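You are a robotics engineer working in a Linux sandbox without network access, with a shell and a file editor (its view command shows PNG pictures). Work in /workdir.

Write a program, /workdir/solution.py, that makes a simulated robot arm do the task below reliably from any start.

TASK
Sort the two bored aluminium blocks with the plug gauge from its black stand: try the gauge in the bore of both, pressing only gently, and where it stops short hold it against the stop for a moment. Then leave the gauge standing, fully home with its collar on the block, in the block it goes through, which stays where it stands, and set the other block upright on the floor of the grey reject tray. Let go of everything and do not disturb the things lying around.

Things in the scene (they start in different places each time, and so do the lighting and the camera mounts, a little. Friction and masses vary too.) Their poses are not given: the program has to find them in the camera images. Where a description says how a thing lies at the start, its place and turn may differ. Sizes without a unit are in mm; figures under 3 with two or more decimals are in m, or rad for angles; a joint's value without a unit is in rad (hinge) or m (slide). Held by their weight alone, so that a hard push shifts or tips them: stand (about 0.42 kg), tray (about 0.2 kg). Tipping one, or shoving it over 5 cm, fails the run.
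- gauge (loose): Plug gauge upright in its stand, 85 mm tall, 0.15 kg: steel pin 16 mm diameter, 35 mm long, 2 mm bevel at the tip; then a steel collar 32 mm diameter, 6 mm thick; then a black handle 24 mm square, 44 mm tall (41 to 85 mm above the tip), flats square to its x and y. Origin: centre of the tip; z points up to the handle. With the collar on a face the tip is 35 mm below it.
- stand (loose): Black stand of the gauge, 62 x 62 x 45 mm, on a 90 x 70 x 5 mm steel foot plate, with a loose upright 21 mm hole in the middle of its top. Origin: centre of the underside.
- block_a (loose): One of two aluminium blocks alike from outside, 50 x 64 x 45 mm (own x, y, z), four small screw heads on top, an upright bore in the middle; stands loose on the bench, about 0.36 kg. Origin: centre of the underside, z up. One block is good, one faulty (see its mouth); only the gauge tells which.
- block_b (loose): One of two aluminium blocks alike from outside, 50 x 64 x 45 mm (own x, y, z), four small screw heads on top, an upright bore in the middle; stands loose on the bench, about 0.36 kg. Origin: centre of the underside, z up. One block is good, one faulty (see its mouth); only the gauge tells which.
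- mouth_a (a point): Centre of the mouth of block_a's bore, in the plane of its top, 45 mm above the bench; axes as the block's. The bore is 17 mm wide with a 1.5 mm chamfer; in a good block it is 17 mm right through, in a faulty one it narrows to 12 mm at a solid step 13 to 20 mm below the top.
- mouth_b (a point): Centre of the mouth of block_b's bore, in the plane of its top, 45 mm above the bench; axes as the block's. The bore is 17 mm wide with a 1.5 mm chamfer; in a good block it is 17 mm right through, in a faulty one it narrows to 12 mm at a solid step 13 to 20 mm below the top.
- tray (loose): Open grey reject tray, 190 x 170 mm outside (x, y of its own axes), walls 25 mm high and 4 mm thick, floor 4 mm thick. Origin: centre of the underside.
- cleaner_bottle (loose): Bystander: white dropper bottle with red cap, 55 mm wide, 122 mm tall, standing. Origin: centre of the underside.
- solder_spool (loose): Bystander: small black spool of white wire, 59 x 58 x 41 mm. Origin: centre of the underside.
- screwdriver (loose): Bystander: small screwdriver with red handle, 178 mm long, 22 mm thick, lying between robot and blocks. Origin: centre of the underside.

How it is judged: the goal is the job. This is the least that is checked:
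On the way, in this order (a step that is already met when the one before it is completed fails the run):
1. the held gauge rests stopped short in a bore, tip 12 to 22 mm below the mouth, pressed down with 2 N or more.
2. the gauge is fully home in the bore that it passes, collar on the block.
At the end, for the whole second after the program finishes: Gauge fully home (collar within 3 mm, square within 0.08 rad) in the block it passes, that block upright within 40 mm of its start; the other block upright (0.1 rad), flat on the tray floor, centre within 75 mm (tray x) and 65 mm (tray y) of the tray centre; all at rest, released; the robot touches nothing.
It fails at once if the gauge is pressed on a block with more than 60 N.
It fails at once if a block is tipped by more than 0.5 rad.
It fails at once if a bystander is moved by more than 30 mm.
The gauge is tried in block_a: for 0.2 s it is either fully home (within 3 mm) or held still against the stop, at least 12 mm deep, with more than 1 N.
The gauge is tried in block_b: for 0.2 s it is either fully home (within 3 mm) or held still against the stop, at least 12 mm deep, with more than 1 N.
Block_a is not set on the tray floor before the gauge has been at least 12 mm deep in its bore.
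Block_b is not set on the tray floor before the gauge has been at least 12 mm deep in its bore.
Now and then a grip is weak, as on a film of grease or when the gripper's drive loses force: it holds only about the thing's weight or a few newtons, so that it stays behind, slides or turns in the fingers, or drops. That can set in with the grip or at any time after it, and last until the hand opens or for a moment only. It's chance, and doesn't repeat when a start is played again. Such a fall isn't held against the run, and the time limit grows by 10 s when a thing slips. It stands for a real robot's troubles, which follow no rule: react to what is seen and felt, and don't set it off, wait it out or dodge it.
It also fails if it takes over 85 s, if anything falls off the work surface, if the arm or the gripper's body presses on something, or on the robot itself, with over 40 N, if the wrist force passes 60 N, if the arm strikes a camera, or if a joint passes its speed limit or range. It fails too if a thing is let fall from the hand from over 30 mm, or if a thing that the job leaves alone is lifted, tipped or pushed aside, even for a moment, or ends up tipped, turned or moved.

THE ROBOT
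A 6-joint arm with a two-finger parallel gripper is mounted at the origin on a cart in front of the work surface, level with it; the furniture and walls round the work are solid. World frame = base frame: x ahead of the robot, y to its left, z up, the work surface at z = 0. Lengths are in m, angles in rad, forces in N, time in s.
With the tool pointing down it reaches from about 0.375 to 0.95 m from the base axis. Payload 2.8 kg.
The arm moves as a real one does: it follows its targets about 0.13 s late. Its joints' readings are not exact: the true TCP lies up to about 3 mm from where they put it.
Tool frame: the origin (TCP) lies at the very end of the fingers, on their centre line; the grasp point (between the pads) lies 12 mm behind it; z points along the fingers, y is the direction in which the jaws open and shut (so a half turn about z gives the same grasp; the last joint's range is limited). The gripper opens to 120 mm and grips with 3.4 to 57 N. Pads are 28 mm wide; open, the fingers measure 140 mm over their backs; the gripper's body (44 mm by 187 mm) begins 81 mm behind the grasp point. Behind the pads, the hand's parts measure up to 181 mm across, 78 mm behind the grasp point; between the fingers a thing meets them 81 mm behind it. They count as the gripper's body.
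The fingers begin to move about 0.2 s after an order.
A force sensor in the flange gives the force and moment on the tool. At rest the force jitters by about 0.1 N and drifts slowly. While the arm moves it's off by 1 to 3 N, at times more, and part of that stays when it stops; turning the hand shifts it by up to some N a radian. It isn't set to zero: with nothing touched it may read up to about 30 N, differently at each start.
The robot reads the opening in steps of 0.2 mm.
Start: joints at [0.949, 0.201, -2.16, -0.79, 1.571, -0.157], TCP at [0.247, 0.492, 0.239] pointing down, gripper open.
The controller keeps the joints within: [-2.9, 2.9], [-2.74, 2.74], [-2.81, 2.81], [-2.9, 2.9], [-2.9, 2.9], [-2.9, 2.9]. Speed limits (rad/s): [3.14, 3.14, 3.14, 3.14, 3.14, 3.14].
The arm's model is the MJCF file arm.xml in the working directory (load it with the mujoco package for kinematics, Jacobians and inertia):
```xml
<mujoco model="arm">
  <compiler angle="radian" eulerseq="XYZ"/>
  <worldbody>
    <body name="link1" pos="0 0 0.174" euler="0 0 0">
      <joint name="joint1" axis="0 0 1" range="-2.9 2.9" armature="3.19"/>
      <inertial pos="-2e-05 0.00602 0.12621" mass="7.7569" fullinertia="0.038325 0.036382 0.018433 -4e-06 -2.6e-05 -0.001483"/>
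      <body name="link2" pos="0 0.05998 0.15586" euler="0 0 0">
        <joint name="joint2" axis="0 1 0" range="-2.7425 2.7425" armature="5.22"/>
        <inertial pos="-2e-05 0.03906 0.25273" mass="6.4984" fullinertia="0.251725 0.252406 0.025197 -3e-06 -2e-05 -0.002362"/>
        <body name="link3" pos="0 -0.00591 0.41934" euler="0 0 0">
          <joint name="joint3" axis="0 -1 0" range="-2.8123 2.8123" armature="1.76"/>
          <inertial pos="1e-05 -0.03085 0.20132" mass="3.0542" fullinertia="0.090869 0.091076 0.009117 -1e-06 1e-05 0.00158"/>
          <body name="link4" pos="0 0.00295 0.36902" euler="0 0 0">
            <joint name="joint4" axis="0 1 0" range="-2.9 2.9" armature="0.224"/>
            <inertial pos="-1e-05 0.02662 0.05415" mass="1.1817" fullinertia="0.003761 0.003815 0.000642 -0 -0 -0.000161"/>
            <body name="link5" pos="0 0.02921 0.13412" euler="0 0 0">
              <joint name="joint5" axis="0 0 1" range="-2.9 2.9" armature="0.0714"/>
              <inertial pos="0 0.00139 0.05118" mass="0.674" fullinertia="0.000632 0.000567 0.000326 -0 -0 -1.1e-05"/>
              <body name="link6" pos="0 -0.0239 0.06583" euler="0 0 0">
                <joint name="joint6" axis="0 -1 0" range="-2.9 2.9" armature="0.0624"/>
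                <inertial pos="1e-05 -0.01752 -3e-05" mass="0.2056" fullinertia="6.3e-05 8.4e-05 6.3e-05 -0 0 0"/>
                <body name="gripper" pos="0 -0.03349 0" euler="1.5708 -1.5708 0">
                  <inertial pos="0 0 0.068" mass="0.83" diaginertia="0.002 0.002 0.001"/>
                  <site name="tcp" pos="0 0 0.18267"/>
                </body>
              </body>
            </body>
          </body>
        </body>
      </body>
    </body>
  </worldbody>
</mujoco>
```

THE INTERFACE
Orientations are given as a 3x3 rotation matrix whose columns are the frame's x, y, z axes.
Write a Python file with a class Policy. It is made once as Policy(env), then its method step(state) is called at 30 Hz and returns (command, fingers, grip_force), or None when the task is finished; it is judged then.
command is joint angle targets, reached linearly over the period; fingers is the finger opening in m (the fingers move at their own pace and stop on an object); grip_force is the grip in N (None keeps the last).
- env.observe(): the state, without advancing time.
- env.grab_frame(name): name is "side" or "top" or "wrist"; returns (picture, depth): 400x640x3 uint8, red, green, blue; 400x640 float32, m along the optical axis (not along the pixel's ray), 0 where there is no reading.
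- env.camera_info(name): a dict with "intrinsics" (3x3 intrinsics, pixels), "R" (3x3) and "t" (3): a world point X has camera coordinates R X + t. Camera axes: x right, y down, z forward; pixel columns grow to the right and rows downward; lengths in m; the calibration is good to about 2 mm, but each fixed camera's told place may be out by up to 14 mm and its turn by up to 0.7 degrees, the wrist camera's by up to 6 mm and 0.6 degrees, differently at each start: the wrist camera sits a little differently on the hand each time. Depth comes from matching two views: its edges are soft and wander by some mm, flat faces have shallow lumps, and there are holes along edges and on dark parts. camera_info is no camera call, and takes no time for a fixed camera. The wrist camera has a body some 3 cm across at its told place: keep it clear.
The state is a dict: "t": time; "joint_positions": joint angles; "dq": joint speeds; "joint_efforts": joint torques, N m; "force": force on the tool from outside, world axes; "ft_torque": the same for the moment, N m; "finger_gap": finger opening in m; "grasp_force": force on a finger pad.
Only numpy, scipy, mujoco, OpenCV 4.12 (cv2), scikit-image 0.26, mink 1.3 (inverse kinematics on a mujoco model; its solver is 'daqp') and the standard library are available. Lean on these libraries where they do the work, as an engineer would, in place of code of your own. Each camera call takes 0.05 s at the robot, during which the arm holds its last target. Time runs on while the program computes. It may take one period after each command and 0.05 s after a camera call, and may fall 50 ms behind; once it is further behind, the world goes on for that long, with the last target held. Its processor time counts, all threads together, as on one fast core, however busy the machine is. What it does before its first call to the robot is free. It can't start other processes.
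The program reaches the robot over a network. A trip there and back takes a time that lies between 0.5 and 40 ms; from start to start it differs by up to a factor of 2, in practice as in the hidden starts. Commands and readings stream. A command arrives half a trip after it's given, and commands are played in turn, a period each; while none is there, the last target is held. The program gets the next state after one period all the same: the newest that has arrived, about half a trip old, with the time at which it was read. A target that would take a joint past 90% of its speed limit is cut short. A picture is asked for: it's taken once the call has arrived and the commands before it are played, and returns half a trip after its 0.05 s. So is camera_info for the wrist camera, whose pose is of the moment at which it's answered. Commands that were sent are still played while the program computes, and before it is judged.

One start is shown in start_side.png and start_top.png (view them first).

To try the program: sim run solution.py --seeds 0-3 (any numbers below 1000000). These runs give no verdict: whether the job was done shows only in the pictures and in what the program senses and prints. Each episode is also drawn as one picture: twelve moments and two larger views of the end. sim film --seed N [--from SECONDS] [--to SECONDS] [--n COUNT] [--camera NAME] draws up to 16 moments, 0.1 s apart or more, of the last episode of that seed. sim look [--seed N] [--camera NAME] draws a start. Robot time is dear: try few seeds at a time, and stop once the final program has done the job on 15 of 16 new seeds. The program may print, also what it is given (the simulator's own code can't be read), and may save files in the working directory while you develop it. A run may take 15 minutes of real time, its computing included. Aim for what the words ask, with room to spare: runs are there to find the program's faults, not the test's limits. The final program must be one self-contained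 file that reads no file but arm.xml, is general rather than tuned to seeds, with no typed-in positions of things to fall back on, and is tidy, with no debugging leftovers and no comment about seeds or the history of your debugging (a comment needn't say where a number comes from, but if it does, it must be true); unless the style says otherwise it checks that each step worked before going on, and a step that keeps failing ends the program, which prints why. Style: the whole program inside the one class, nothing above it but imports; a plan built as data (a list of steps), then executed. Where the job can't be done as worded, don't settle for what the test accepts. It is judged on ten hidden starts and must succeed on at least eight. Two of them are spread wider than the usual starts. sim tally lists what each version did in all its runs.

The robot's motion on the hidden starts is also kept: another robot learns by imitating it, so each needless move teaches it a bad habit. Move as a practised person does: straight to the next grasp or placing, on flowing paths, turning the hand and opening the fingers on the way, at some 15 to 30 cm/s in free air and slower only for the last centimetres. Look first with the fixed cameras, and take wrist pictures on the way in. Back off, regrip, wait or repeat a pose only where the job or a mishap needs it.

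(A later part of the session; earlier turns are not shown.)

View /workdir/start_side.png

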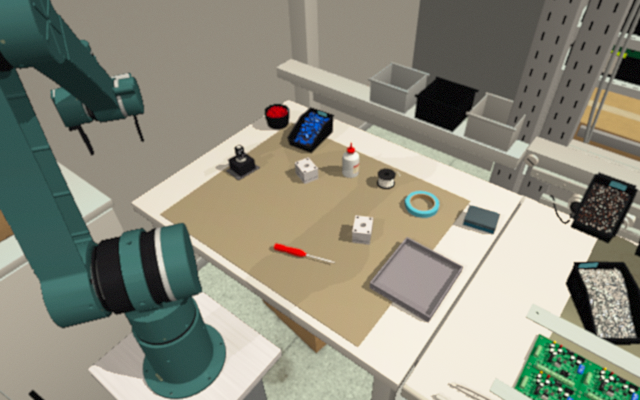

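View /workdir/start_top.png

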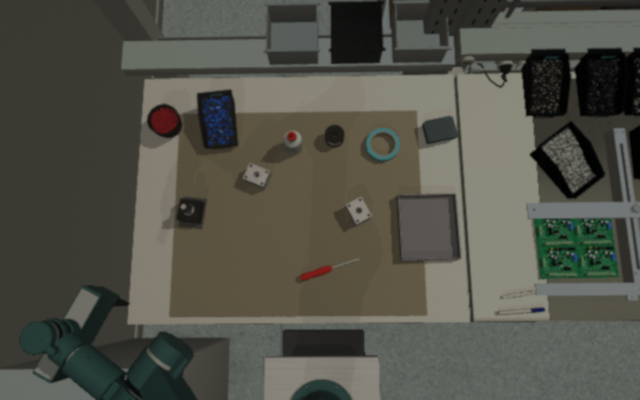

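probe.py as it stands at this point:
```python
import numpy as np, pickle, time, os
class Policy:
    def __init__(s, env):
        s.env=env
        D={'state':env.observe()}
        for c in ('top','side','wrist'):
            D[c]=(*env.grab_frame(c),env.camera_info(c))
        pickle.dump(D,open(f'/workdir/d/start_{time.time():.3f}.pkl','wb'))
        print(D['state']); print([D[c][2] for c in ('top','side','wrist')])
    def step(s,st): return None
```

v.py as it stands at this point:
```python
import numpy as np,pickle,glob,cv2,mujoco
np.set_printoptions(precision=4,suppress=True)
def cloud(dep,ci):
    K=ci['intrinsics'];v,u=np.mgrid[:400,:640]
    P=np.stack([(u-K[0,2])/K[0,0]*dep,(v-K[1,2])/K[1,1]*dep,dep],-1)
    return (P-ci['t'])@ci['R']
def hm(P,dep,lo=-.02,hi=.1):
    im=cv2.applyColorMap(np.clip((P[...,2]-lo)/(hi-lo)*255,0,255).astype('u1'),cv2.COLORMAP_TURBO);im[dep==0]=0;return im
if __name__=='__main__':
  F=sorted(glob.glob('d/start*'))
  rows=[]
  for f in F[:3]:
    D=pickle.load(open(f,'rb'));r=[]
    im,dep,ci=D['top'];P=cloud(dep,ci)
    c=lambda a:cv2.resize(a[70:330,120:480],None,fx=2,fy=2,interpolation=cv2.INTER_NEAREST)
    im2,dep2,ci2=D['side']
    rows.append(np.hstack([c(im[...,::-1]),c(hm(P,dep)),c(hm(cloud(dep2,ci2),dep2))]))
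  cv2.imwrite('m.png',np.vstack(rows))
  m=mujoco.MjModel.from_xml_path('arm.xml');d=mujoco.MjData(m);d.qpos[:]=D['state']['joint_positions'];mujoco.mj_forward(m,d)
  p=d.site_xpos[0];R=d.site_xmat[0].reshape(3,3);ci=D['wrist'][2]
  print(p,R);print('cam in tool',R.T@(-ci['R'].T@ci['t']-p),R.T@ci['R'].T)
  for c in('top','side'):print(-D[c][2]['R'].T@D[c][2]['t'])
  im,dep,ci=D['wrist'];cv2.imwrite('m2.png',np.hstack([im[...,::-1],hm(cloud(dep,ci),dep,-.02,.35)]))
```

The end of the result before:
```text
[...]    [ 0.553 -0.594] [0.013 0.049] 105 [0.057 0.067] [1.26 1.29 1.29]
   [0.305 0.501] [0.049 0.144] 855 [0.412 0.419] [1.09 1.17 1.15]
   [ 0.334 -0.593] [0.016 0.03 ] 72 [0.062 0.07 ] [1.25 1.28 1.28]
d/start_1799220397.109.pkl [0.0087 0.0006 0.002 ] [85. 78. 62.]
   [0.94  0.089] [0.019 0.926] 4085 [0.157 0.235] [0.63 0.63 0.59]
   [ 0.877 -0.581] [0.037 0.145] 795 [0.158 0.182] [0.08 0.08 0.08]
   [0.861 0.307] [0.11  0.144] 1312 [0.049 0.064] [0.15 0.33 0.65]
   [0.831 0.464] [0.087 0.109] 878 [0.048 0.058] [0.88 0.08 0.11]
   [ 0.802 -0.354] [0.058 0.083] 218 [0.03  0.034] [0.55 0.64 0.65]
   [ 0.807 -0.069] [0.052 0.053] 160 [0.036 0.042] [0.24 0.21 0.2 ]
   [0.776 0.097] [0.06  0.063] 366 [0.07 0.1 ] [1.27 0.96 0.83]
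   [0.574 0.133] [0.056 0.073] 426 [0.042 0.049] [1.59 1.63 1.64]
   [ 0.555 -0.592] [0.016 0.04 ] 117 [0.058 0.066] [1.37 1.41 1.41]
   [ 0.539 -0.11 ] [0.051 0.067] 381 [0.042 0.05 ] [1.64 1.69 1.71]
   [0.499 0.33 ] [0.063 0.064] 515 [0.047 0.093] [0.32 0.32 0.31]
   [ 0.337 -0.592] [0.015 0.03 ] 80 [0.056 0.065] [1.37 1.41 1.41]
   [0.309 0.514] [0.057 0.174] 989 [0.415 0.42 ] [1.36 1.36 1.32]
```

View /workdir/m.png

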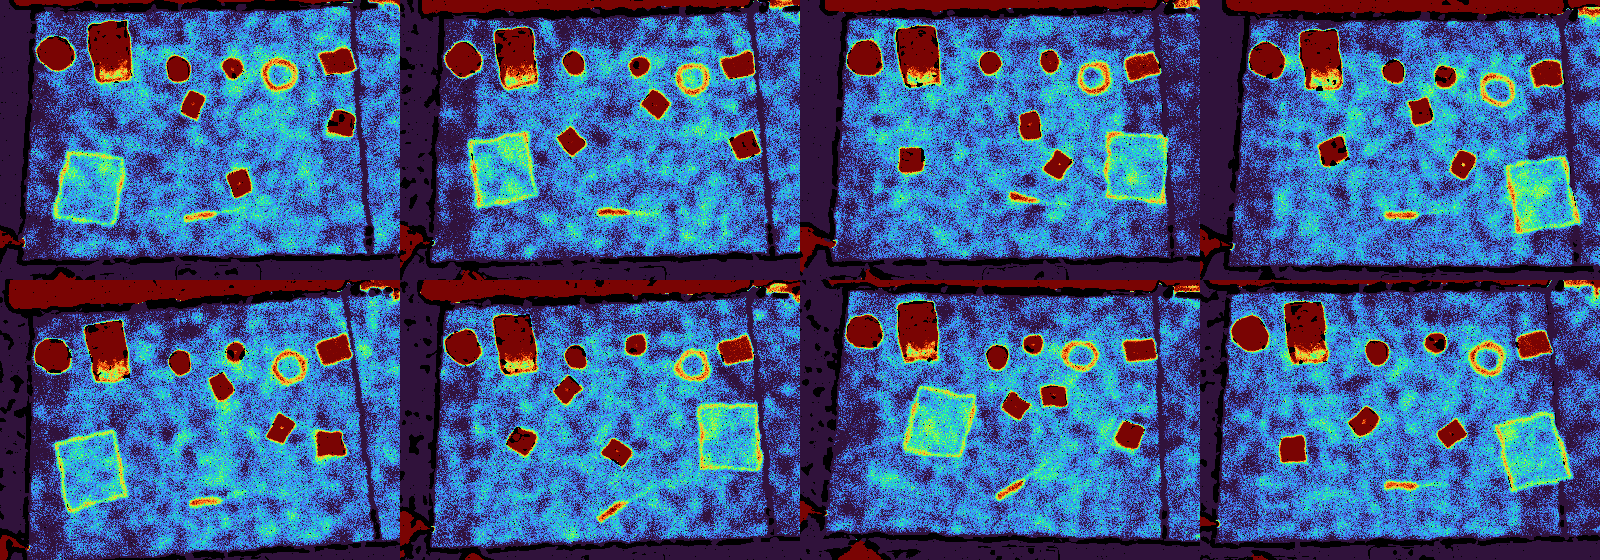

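```bash
cd /workdir; cat > base.py <<'E'
import cv2
import mink
import mujoco
import numpy as np
from scipy import ndimage
from scipy.spatial.transform import Rotation

class Base:
    DT = 1 / 30
    def __init__(self, env):
        cv2.setNumThreads(1)
        self.env = env
        self.model = mujoco.MjModel.from_xml_path("arm.xml")
        self.data = mujoco.MjData(self.model)
        self.arm = mink.Configuration(self.model)
        self.task = mink.FrameTask("tcp", "site", 1.0, 0.5)
        self.state = env.observe()
        self.arm.update(self.state["joint_positions"])
        p, R = self.fk(self.state["joint_positions"])
        self.goal = np.r_[p, np.arctan2(R[1, 0], R[0, 0]), 0.0]
        self.strokes = []
        self.opening, self.grip = 0.12, 30.0
        self.script = self.execute()
    def step(self, state):
        self.state = state
        return next(self.script, None)
    def fk(self, q):
        self.data.qpos[:] = q
        mujoco.mj_kinematics(self.model, self.data)
        return self.data.site_xpos[0].copy(), self.data.site_xmat[0].reshape(3, 3).copy()
    @staticmethod
    def attitude(yaw, pitch=0.0):
        return Rotation.from_euler("ZYX", [yaw, pitch, np.pi]).as_matrix()
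    def go(self, goal, T):
        goal=np.array(goal,float)
        self.strokes.append([0.0, T, goal - self.goal]); self.goal = goal
    def tick(self):
        pose = self.goal.copy()
        for s in self.strokes:
            s[0] += self.DT
            u = min(s[0] / s[1], 1)
            pose -= s[2] * (1 - u**3 * (10 - 15 * u + 6 * u * u))
        self.strokes = [s for s in self.strokes if s[0] < s[1]]
        self.pose = pose
        self.task.set_target(mink.SE3.from_rotation_and_translation(mink.SO3.from_matrix(self.attitude(*pose[3:])), pose[:3]))
        for _ in range(2):
            self.arm.integrate_inplace(mink.solve_ik(self.arm, [self.task], 1.0, "daqp", 1e-8), 1.0)
        yield self.arm.q, self.opening, self.grip
    def finish(self, extra=0):
        while self.strokes: yield from self.tick()
        for _ in range(extra): yield from self.tick()
    def survey(self):
        im,dep=self.env.grab_frame('top');ci=self.env.camera_info('top')
        K=ci['intrinsics'];v,u=np.mgrid[:400,:640]
        P=(np.stack([(u-K[0,2])/K[0,0]*dep,(v-K[1,2])/K[1,1]*dep,dep],-1)-ci['t'])@ci['R']
        ok=(dep>0)&(P[...,0]>.3)&(P[...,0]<.9)&(abs(P[...,1])<.45)
        Q=P[ok&(abs(P[...,2])<.04)][::7];A=np.c_[Q[:,:2],np.ones(len(Q))];w=np.ones(len(Q),bool)
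        for tol in(.015,.008,.005,.004):
            c=np.linalg.lstsq(A[w],Q[w,2],rcond=None)[0];w=abs(A@c-Q[:,2])<tol
        P[...,2]-=P[...,:2]@c[:2]+c[2];z=P[...,2]
        mat=np.median(im[ok]);L,n=ndimage.label(ok&(z>.028));B=[]
        for i in range(1,n+1):
            k=L==i
            if not 200<k.sum()<700:continue
            a,b=np.percentile(z[k],[50,97]);g=np.median(im[k])/mat
            if g>1.2 and b<.06:B.append(P[k].mean(0)[:2])
            if g<.6 and b>.08:G=P[k&(z>.075)].mean(0)[:2]
        return G,B
E
cat > probe.py <<'E'
import sys;sys.path.insert(0,'/workdir')
from base import *
import pickle,time
class Policy(Base):
    def step(s,st):
        c=Base.step(s,st)
        if c is not None:s.log.append((dict(st),s.pose.copy(),c))
        return c
    def snap(s,tag):
        a=s.env.observe();f=s.env.grab_frame('wrist');b=s.env.observe()
        s.pics.append((tag,*f,a,b,s.env.camera_info('wrist') if not s.strokes else None));return s.pics[-1]
    def execute(s):
        s.log=[];s.pics=[]
        G,B=s.survey();s.snap('start');print(G,B)
        yaw=0.
        s.opening=.06
        s.go([*G,.15,yaw,0],3.5);yield from s.finish(10)
        _,im,dep,_,_,ci=s.snap('g15')
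        K=ci['intrinsics'];v,u=np.mgrid[:400,:640]
        P=(np.stack([(u-K[0,2])/K[0,0]*dep,(v-K[1,2])/K[1,1]*dep,dep],-1)-ci['t'])@ci['R']
        k=(dep>0)&(np.linalg.norm(P[...,:2]-G,axis=-1)<.05)&(P[...,2]>.083)&(P[...,2]<.115)
        top=np.percentile(P[k][:,2],80);r=cv2.minAreaRect(P[k][:,:2].astype('f4'));print(r,top)
        G=np.array(r[0]);yaw=(np.radians(r[2])+np.pi/4)%(np.pi/2)-np.pi/4
        s.go([*G,.115,yaw,0],.8);yield from s.finish(10);s.snap('g11')
        s.go([*G,.068,yaw,0],.8);yield from s.finish(5);s.snap('g07')
        s.opening=0;yield from s.finish(30);s.snap('closed')
        s.go([*G,.175,yaw,0],1.);yield from s.finish(10);s.snap('lift')
        s.go([*B[0],.175,yaw,0],2.)
        for i in range(42):yield from s.tick()
        s.snap('moving')
        yield from s.finish(10);s.snap('b175')
        s.go([*B[0],.135,yaw,0],.6);yield from s.finish(10);s.snap('b135')
        s.go([*B[1],.135,yaw,0],1.5);yield from s.finish(10);s.snap('c135')
        pickle.dump((s.log,s.pics),open(f'/workdir/d/p_{time.time():.3f}.pkl','wb'))
E
sim run probe.py --seeds 0-1
python - <<'E'
from v import *
for n,f in enumerate(sorted(glob.glob('d/p_*'))):
    log,pics=pickle.load(open(f,'rb'))
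    I=[p[1][...,::-1] for p in pics[1:]]
    cv2.imwrite(f'm{n}.png',np.vstack([np.hstack(I[k:k+3]) for k in(0,3,6)]))
    print([(p[0],round(p[3]['t'],3),round(p[4]['t'],3)) for p in pics])
E
```

View /workdir/m0.png

View /workdir/m1.png

```text
seed 0: ran (15.4 s)
  peaks (forces smoothed over 0.04 s; joint_speed as a share of its limit): {'wrist_N': 3.11, 'joint_speed': 0.3}
  printed:
    [0.32237738 0.44106749] [array([0.68434159, 0.01021482]), array([ 0.5310487 , -0.10551875])]
    ((0.3066663444042206, 0.4431147873401642), (0.08082433044910431, 0.017395727336406708), 87.23121643066406) 0.11307955678212225
seed 1: ran (15.42 s)
  peaks (forces smoothed over 0.04 s; joint_speed as a share of its limit): {'wrist_N': 4.85, 'joint_speed': 0.36}
  printed:
    [ 0.60232556 -0.34328481] [array([0.66500501, 0.0823245 ]), array([ 0.43848901, -0.04502434])]
    ((0.5968533158302307, -0.34055787324905396), (0.08458615839481354, 0.047279901802539825), 78.41262817382812) 0.09167096375807438
seed 0 drawn, picture: /workdir/pics/film_10_0.png
seed 1 drawn, picture: /workdir/pics/film_10_1.png
2 run
[('start', 0.05, 0.108), ('g15', 3.975, 4.025), ('g11', 5.192, 5.25), ('g07', 6.25, 6.3), ('closed', 7.308, 7.358), ('lift', 8.725, 8.775), ('moving', 10.183, 10.233), ('b175', 11.167, 11.217), ('b135', 12.158, 12.208), ('c135', 14.042, 14.092)]
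[('start', 0.05, 0.108), ('g15', 3.975, 4.033), ('g11', 5.2, 5.25), ('g07', 6.258, 6.308), ('closed', 7.308, 7.367), ('lift', 8.733, 8.792), ('moving', 10.192, 10.242), ('b175', 11.175, 11.233), ('b135', 12.167, 12.217), ('c135', 14.058, 14.108)]
```

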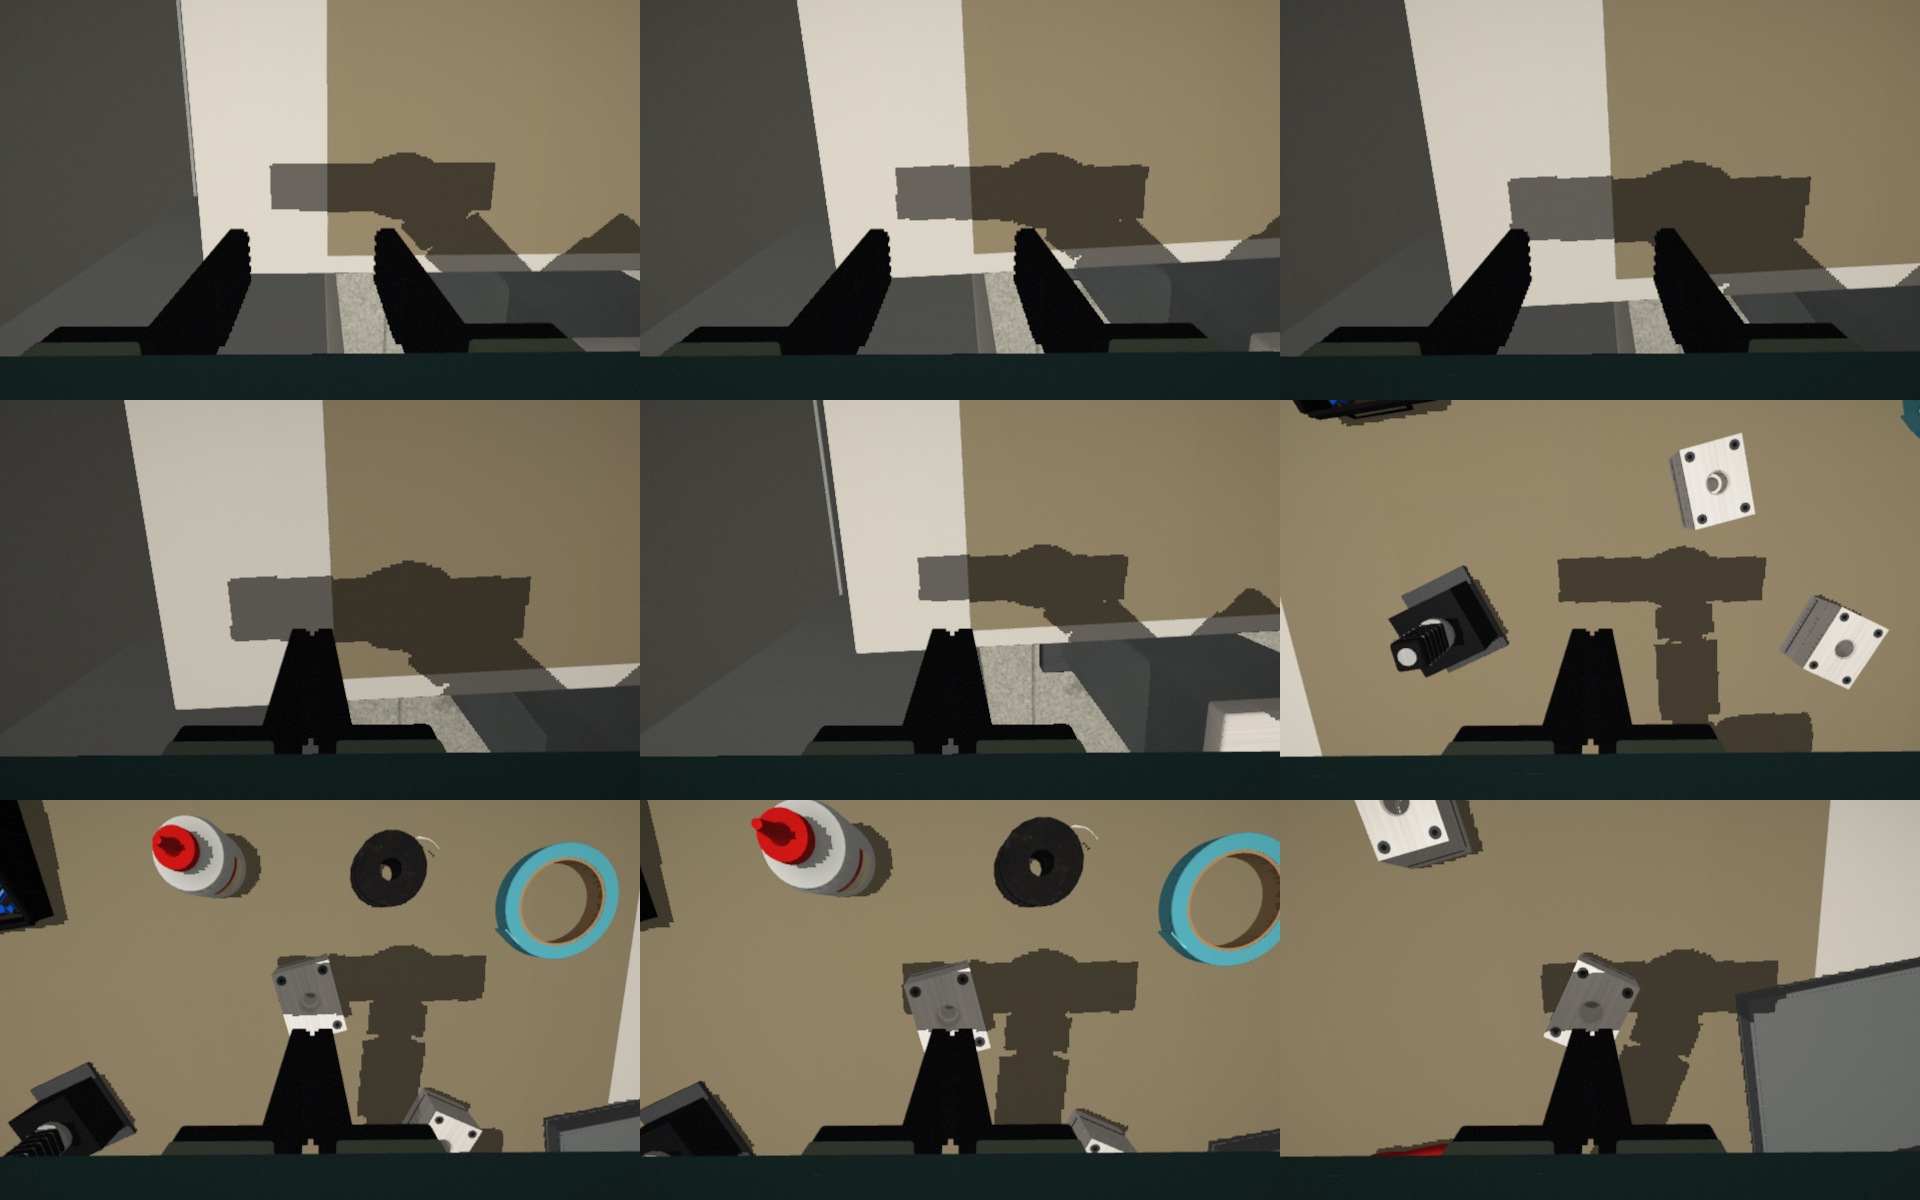

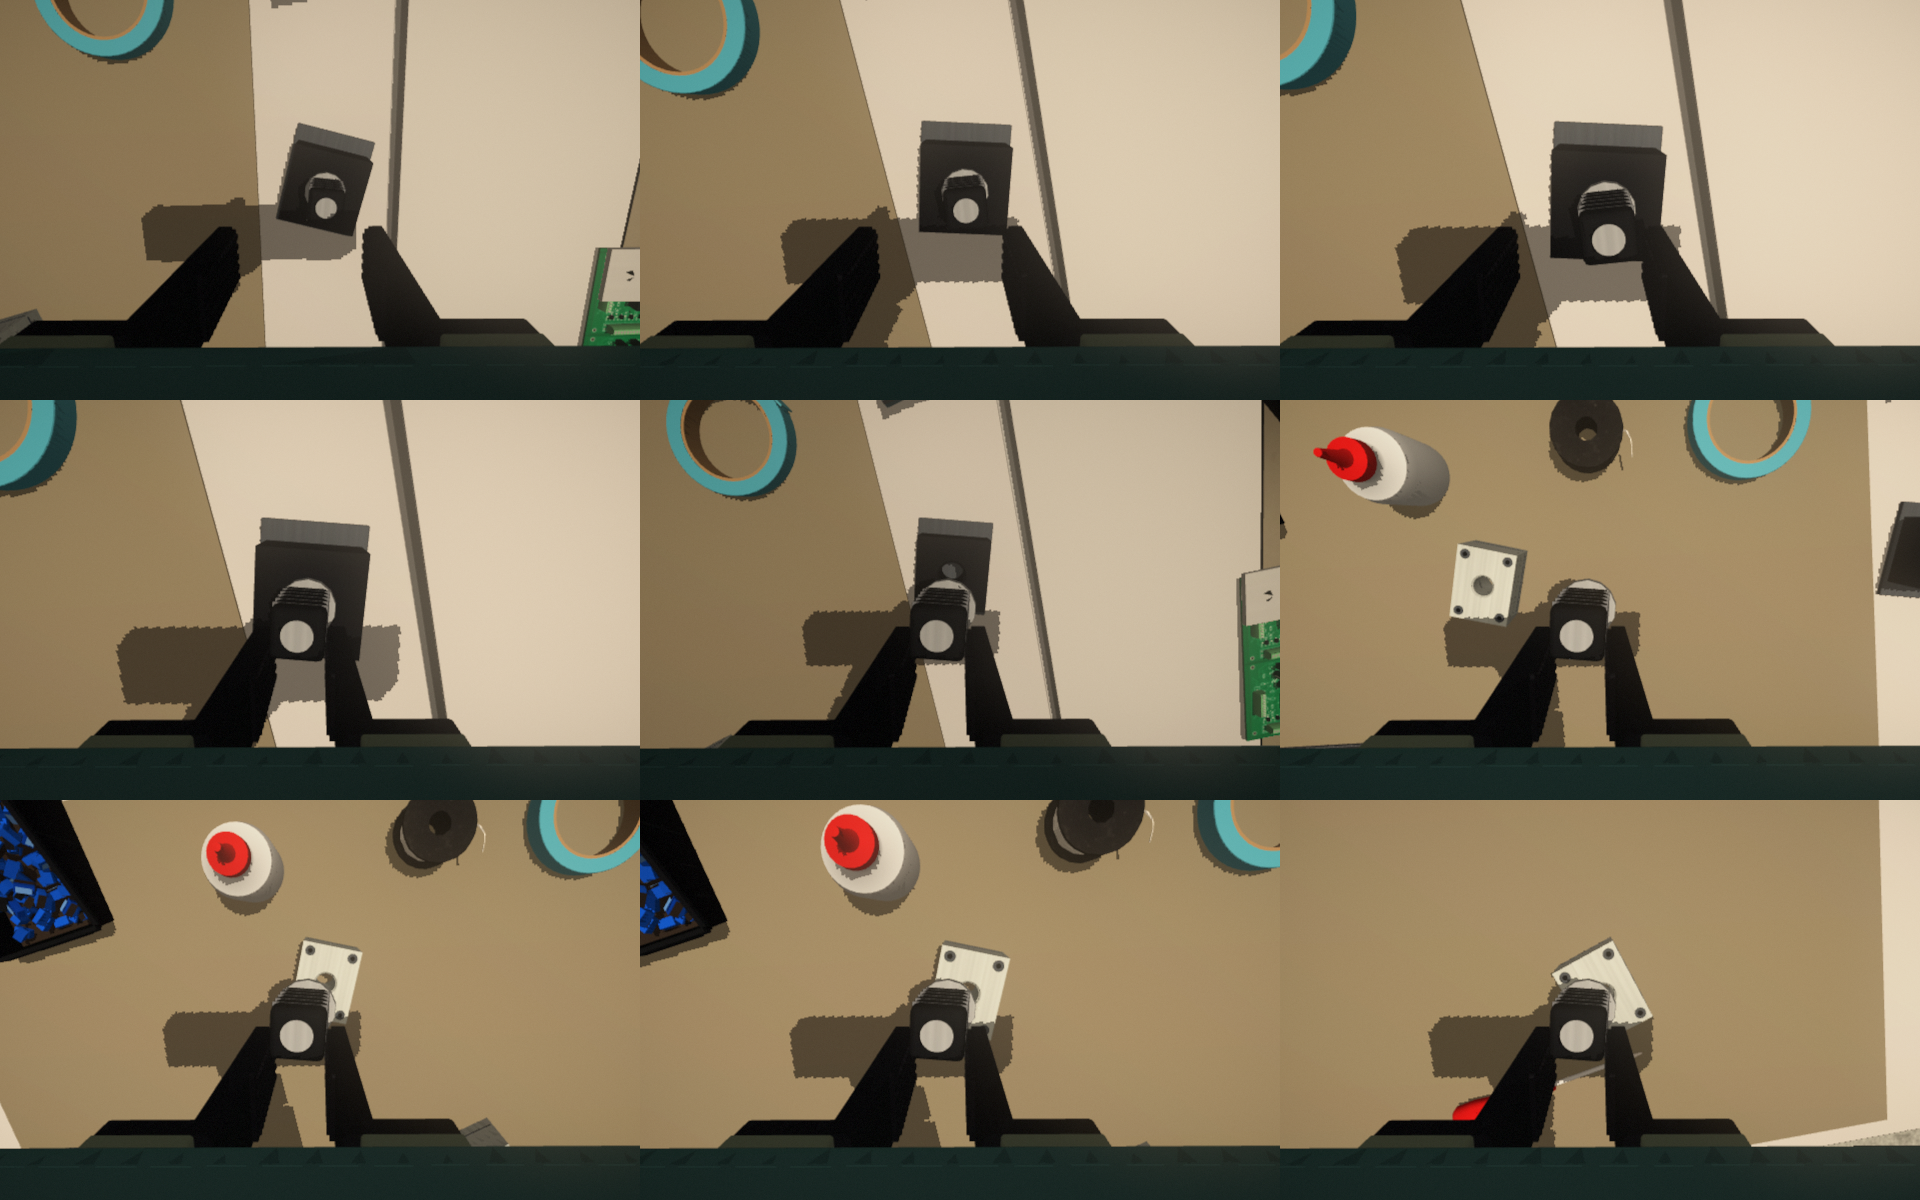

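```bash
cd /workdir; cat > a.py <<'E'
from v import *
from base import *
m=mujoco.MjModel.from_xml_path('arm.xml');d=mujoco.MjData(m)
def fk(q):
    d.qpos[:]=q;mujoco.mj_kinematics(m,d);return d.site_xpos[0].copy(),d.site_xmat[0].reshape(3,3).copy()
if __name__=='__main__':
  F=sorted(glob.glob('d/p_*'));L=[pickle.load(open(f,'rb')) for f in F]
  rows=[]
  for n,i in[(1,1),(1,2),(1,4),(1,7),(1,9),(0,8)]:
    tag,im,dep,a,b,ci=L[n][1][i];P=cloud(dep,ci)
    c=lambda a:cv2.resize(a[110:280,230:400],None,fx=3,fy=3,interpolation=cv2.INTER_NEAREST)
    g=(255*(im[...,::-1]/255)**.55).astype('u1')
    rows.append(np.vstack([c(g),c(hm(P,dep,0,.11) if i<5 else hm(P,dep,.02,.06))]))
  cv2.imwrite('m.png',np.vstack([np.hstack(rows[:3]),np.hstack(rows[3:])]))
  for st,pose,c in L[1][0][::6]:
    p,R=fk(st['joint_positions']);print(round(st['t'],2),pose[:3].round(3),((p-pose[:3])*1e3).round(1),((st['joint_positions']-c[0])*1e3).round(1),st['force'].round(1),round(st['finger_gap'],4),round(st['grasp_force'],1))
  tag,im,dep,a,b,ci=L[1][1][1];p,R=fk(b['joint_positions']);print(repr(R.T@(-ci['R'].T@ci['t']-p)),repr(R.T@ci['R'].T))
E
python a.py
```

View /workdir/m.png

```text
0.0 [0.246 0.49  0.235] [-0.  0.  0.] [ 0.   0.7  8.6 17.7 -0.   0. ] [ 1.3 -8.5 -3.8] 0.1201 0.0
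0.31 [0.246 0.488 0.235] [0.6 4.3 2.5] [ 3.8  3.1 12.7  8.1 -0.   0.9] [ 1.7 -7.5 -2.8] 0.1201 0.0
0.51 [0.251 0.477 0.233] [-4.8  9.6 -1.2] [17.8 15.8 19.9  9.1  0.2  5.3] [ 1.1 -7.2 -3.2] 0.0752 0.0
0.71 [0.261 0.453 0.231] [-8.4 19.   0.9] [35.1 23.9 36.1 14.2  0.2  9.8] [ 0.7 -7.7 -4.6] 0.0602 0.0
0.91 [0.278 0.414 0.227] [-12.7  29.9   2.9] [58.9 32.1 51.9 20.1  0.2 19.2] [ 0.8 -7.1 -4.2] 0.06 0.0
1.11 [0.301 0.36  0.221] [-17.4  41.4   4.5] [89.8 37.2 61.6 24.1  0.2 34.8] [-0.3 -7.5 -4.1] 0.06 0.0
1.31 [0.331 0.291 0.215] [-21.6  51.8   5.9] [124.4  31.7  58.9  26.1   0.2  55.5] [-0.2 -7.7 -2.5] 0.06 0.0
1.51 [0.365 0.212 0.206] [-24.8  60.    7. ] [154.7   9.7  40.5  28.7   0.2  75.1] [-0.3 -8.3 -3.4] 0.06 0.0
1.71 [0.402 0.125 0.198] [-26.8  65.2   8.3] [167.7 -28.9   7.   32.3   0.   81.6] [-1.3 -9.4 -5.3] 0.06 0.0
1.91 [0.44  0.036 0.189] [-29.2  67.1   9.6] [156.  -71.4 -39.6  25.3  -0.1  68. ] [-0.6 -8.5 -2.4] 0.06 0.0
2.11 [ 0.477 -0.051  0.18 ] [-30.2  66.    8.4] [126.7 -89.  -79.7   6.8  -0.   41.6] [-2.2 -8.5 -3.9] 0.06 0.0
2.31 [ 0.512 -0.132  0.172] [-27.8  61.1   8.3] [  93.7  -90.  -103.8  -17.2   -0.1   15.7] [-1.2 -9.1 -3.1] 0.06 0.0
2.51 [ 0.542 -0.202  0.164] [-23.   52.3   8.8] [  65.4  -81.9 -111.1  -38.9   -0.1   -2. ] [-3.  -8.  -3.3] 0.06 0.0
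2.71 [ 0.566 -0.259  0.159] [-19.   41.9   7.4] [  43.4  -69.  -103.7  -43.5   -0.1  -14.4] [ -2.8 -10.3  -3.2] 0.06 0.0
2.91 [ 0.584 -0.301  0.154] [-14.4  30.3   5.8] [ 26.8 -53.1 -84.9 -39.7  -0.1 -15.7] [-3.5 -9.6 -3.9] 0.06 0.0
3.11 [ 0.595 -0.327  0.152] [-9.7 18.8  4.3] [ 14.4 -35.9 -59.5 -30.7  -0.1 -12.9] [-3.1 -9.6 -4.2] 0.06 0.0
3.31 [ 0.601 -0.34   0.15 ] [-5.3  8.8  2.6] [  5.7 -19.3 -32.1 -17.8  -0.1  -7.3] [-4.1 -8.3 -4. ] 0.06 0.0
3.51 [ 0.602 -0.343  0.15 ] [-1.5  2.2  0.7] [ 1.3 -5.1 -8.9 -5.4 -0.  -2.3] [-4.1 -8.4 -4. ] 0.06 0.0
3.71 [ 0.602 -0.343  0.15 ] [-0.2  0.4  0.1] [ 0.3 -0.8 -1.6 -1.2  0.  -0.5] [-3.7 -8.4 -4.3] 0.06 0.0
3.91 [ 0.602 -0.343  0.15 ] [-0.   0.2  0.1] [ 0.3 -0.3 -0.6 -0.4  0.  -0.2] [-4.1 -8.3 -3.7] 0.06 0.0
4.17 [ 0.602 -0.343  0.148] [0.4 0.  2.2] [  0.4  -3.6   2.    5.5   0.  -12.3] [-4.3 -8.3 -4.1] 0.06 0.0
4.37 [ 0.6   -0.342  0.135] [ 2.1 -1.  10.4] [  0.7 -16.   13.3  31.9   0.1 -54.8] [-4.  -8.6 -3.1] 0.06 0.0
4.57 [ 0.598 -0.341  0.12 ] [ 3.3 -2.4 12.4] [  0.1 -17.9  15.9  33.1   0.  -61.1] [-3.7 -8.5 -3.6] 0.06 0.0
4.77 [ 0.597 -0.341  0.115] [ 1.9 -1.7  4.2] [ -0.3  -4.7   9.2  14.7   0.  -20. ] [-4.4 -8.1 -3.7] 0.06 0.0
4.97 [ 0.597 -0.341  0.115] [ 0.7 -0.8  0.7] [-0.4 -0.   3.   2.7  0.  -1. ] [-4.8 -8.7 -3.8] 0.06 0.0
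5.17 [ 0.597 -0.341  0.115] [ 0.2 -0.4  0.3] [-0.3 -0.   1.1  0.9  0.   0.1] [-4.6 -8.1 -3.4] 0.06 0.0
5.42 [ 0.597 -0.341  0.11 ] [ 0.1 -0.4  5.1] [-0.3 -9.7  1.   9.7 -0.   0.1] [-4.7 -8.2 -3.4] 0.06 0.0
5.62 [ 0.597 -0.341  0.092] [ 0.4 -0.5 15.1] [ -0.3 -30.    1.3  29.6   0.    0.1] [-5.1 -8.  -3.1] 0.06 0.0
5.83 [ 0.597 -0.341  0.073] [-0.4  0.  12.3] [ -0.3 -26.5  -0.9  27.    0.    0.1] [-4.8 -8.3 -3.7] 0.06 0.0
6.03 [ 0.597 -0.341  0.068] [-1.1  0.5  1.2] [-0.4 -4.5 -1.5  6.5  0.   0.1] [-4.5 -8.5 -4.2] 0.06 0.0
6.22 [ 0.597 -0.341  0.068] [-0.5  0.1 -0.2] [-0.3 -0.3 -1.2 -0.2  0.   0.1] [-4.8 -7.9 -3.4] 0.06 0.0
6.47 [ 0.597 -0.341  0.068] [-0.6  0.2 -0.3] [-0.3 -0.1 -1.3 -0.2  0.   0.1] [-4.7 -8.  -3.6] 0.06 0.0
6.67 [ 0.597 -0.341  0.068] [-0.5 -1.1  0.5] [-1.2 -0.7 -0.5 -1.  -1.7  0.2] [ -4.  -10.4  -3.7] 0.0246 19.6
6.88 [ 0.597 -0.341  0.068] [-0.2 -0.1  0.3] [-0.1 -0.5 -0.8 -1.  -0.5  0.1] [-4.7 -8.4 -1.2] 0.0241 29.0
7.08 [ 0.597 -0.341  0.068] [-0.2 -0.1  0.2] [-0.5 -0.5 -0.8 -0.9  0.4  0.1] [-4.4 -8.1 -0.9] 0.0241 28.9
7.28 [ 0.597 -0.341  0.068] [-0.2 -0.1  0.2] [-0.3 -0.5 -0.8 -0.9  0.1  0.1] [-4.4 -8.6 -1.4] 0.0241 29.0
7.53 [ 0.597 -0.341  0.074] [-0.1 -0.2 -6. ] [ -0.3  12.9   0.2 -13.6   0.2   0. ] [-5.4 -8.   0.6] 0.0241 28.9
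7.73 [ 0.597 -0.341  0.102] [ -2.9   2.  -29.4] [ -0.4  55.2  -1.6 -44.4   0.4   0. ] [-4.9 -7.9 -6.9] 0.0241 29.0
7.93 [ 0.597 -0.341  0.141] [ -1.5   0.9 -32.2] [ -0.3  60.6  -9.1 -64.7  -0.    0.1] [-4.7 -8.6 -5.2] 0.0241 29.0
8.13 [ 0.597 -0.341  0.169] [ -0.7   0.3 -21.2] [ -0.3  37.8 -10.9 -47.2  -0.    0.1] [-4.2 -7.9 -4.9] 0.0241 29.0
8.33 [ 0.597 -0.341  0.175] [-0.4  0.  -4.4] [ -0.3   7.3  -3.6 -10.9  -0.    0.1] [-4.6 -8.4 -4.7] 0.0241 29.0
8.53 [ 0.597 -0.341  0.175] [-0.8  0.3 -1.6] [-0.3  1.5 -1.5 -0.3 -0.   0.1] [-4.9 -8.2 -5.4] 0.0241 29.0
8.73 [ 0.597 -0.341  0.175] [-0.4  0.  -0.8] [-0.4  0.8 -0.5 -0.  -0.   0. ] [-4.5 -8.2 -5.6] 0.0241 29.0
8.99 [ 0.598 -0.335  0.175] [-1.1 -5.7 -0.1] [-7.7  3.3  6.   3.  -0.  -7.2] [-4.8 -7.9 -5.6] 0.0241 29.0
9.19 [ 0.602 -0.31   0.175] [ -2.  -22.9   2.6] [-29.2  10.6  28.1  14.8  -0.4 -26.1] [-4.3 -9.4 -3.6] 0.0241 29.0
9.39 [ 0.61  -0.262  0.175] [ -5.9 -37.8   0.3] [-52.8  17.2  34.4  18.5  -0.4 -51.3] [-5.3 -9.2 -5.8] 0.0241 29.0
9.59 [ 0.62  -0.194  0.175] [ -7.9 -51.5   0.5] [-76.   15.5  31.5  16.9  -0.3 -75.4] [-4.9 -8.6 -4.6] 0.0241 29.0
9.79 [ 0.633 -0.116  0.175] [ -8.8 -58.2   0.7] [-89.9   6.   14.7   9.2  -0.1 -89.9] [-4.6 -9.7 -3.9] 0.0241 29.0
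9.99 [ 0.645 -0.04   0.175] [ -8.5 -55.7   0.9] [-87.8  -6.   -7.   -0.7   0.1 -88.7] [-4.6 -8.1 -6.1] 0.0241 29.0
10.19 [0.655 0.022 0.175] [ -9.1 -44.1   2.6] [-69.7 -20.3 -30.  -13.6   0.3 -71.7] [-5.1 -6.9 -4.4] 0.0241 29.0
10.44 [0.662 0.063 0.175] [ -5.4 -26.8   4.5] [-41.5 -21.2 -28.3 -16.    0.7 -43.2] [-4.7 -7.7 -4.1] 0.0241 29.0
10.64 [0.665 0.08  0.175] [ -2.4 -10.5   3.2] [-16.1 -12.1 -14.6  -8.6   0.4 -18.3] [-4.6 -8.4 -5.4] 0.0241 29.0
10.84 [0.665 0.082 0.175] [-0.5 -1.1  0.7] [-1.8 -2.5 -3.  -2.1  0.2 -2.3] [-4.6 -7.9 -5.1] 0.0241 29.0
11.04 [0.665 0.082 0.175] [-0.1 -0.5  0.2] [-0.7 -0.6 -0.7 -0.6  0.1  0. ] [-4.7 -8.5 -5.4] 0.0241 29.0
11.3 [0.665 0.082 0.174] [ 0.  -0.5  1.5] [-0.7 -2.7  0.6  3.2  0.1  0.1] [-4.6 -8.4 -5.5] 0.0241 29.0
11.5 [0.665 0.082 0.155] [-0.2  0.2 15.1] [  0.3 -29.   10.   42.7   0.1   0.1] [-5.3 -8.3 -5.1] 0.0241 29.0
11.7 [0.665 0.082 0.136] [ 1.7  0.2 13.4] [  0.3 -23.8   9.6  32.6   0.1   0.1] [-5.1 -8.2 -6. ] 0.0241 29.0
11.9 [0.665 0.082 0.135] [-0.2  0.2 -0.2] [0.2 0.  1.6 4.2 0.  0.1] [-4.6 -8.1 -5.3] 0.0241 29.0
12.1 [0.665 0.082 0.135] [0.4 0.2 0.2] [0.2 0.3 1.  0.3 0.  0.1] [-4.5 -8.3 -5.5] 0.0241 29.0
12.36 [0.662 0.081 0.135] [ 2.5  1.7 -0.1] [2.5 4.4 8.8 4.8 0.1 2.3] [-4.4 -8.2 -4.8] 0.0241 29.0
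12.56 [0.643 0.07  0.135] [13.9 12.3 -4.6] [19.1 31.6 51.9 27.7  0.6 16.1] [-3.8 -7.3 -5.8] 0.0241 29.0
12.76 [0.602 0.047 0.135] [31.  20.9 -2.6] [ 36.3  52.2 101.   52.1   0.3  33. ] [-4.6 -7.9 -4. ] 0.0241 29.0
12.96 [0.547 0.016 0.135] [40.7 25.7 -2. ] [ 52.8  61.4 123.1  64.7   0.2  49.7] [-3.4 -7.3 -4.1] 0.0241 29.0
13.16 [ 0.494 -0.014  0.135] [39.2 24.2 -1.2] [ 60.5  53.8 111.   59.3  -0.   57.7] [-5.4 -7.9 -5. ] 0.0241 29.0
13.36 [ 0.456 -0.035  0.135] [27.4 17.1 -0.6] [50.2 34.6 73.2 40.  -0.2 48.1] [-4.6 -8.4 -5.3] 0.0241 29.0
13.56 [ 0.44  -0.044  0.135] [11.1  7.8 -0.2] [24.2 13.2 28.5 16.  -0.3 22.8] [-5.2 -8.9 -4.7] 0.0241 29.0
13.76 [ 0.438 -0.045  0.135] [1.4 1.4 0.1] [ 4.   1.3  3.3  1.5 -0.1  3.1] [-4.6 -8.1 -5.2] 0.0241 29.0
13.96 [ 0.438 -0.045  0.135] [0.5 0.3 0.1] [ 1.1  0.4  0.9 -0.   0.   0.4] [-4.7 -7.8 -5.5] 0.0241 29.0
array([ 0.0643,  0.0058, -0.1629]) array([[ 0.0002, -0.9721, -0.2344],
       [ 1.    , -0.0001,  0.0013],
       [-0.0013, -0.2344,  0.9721]])
```

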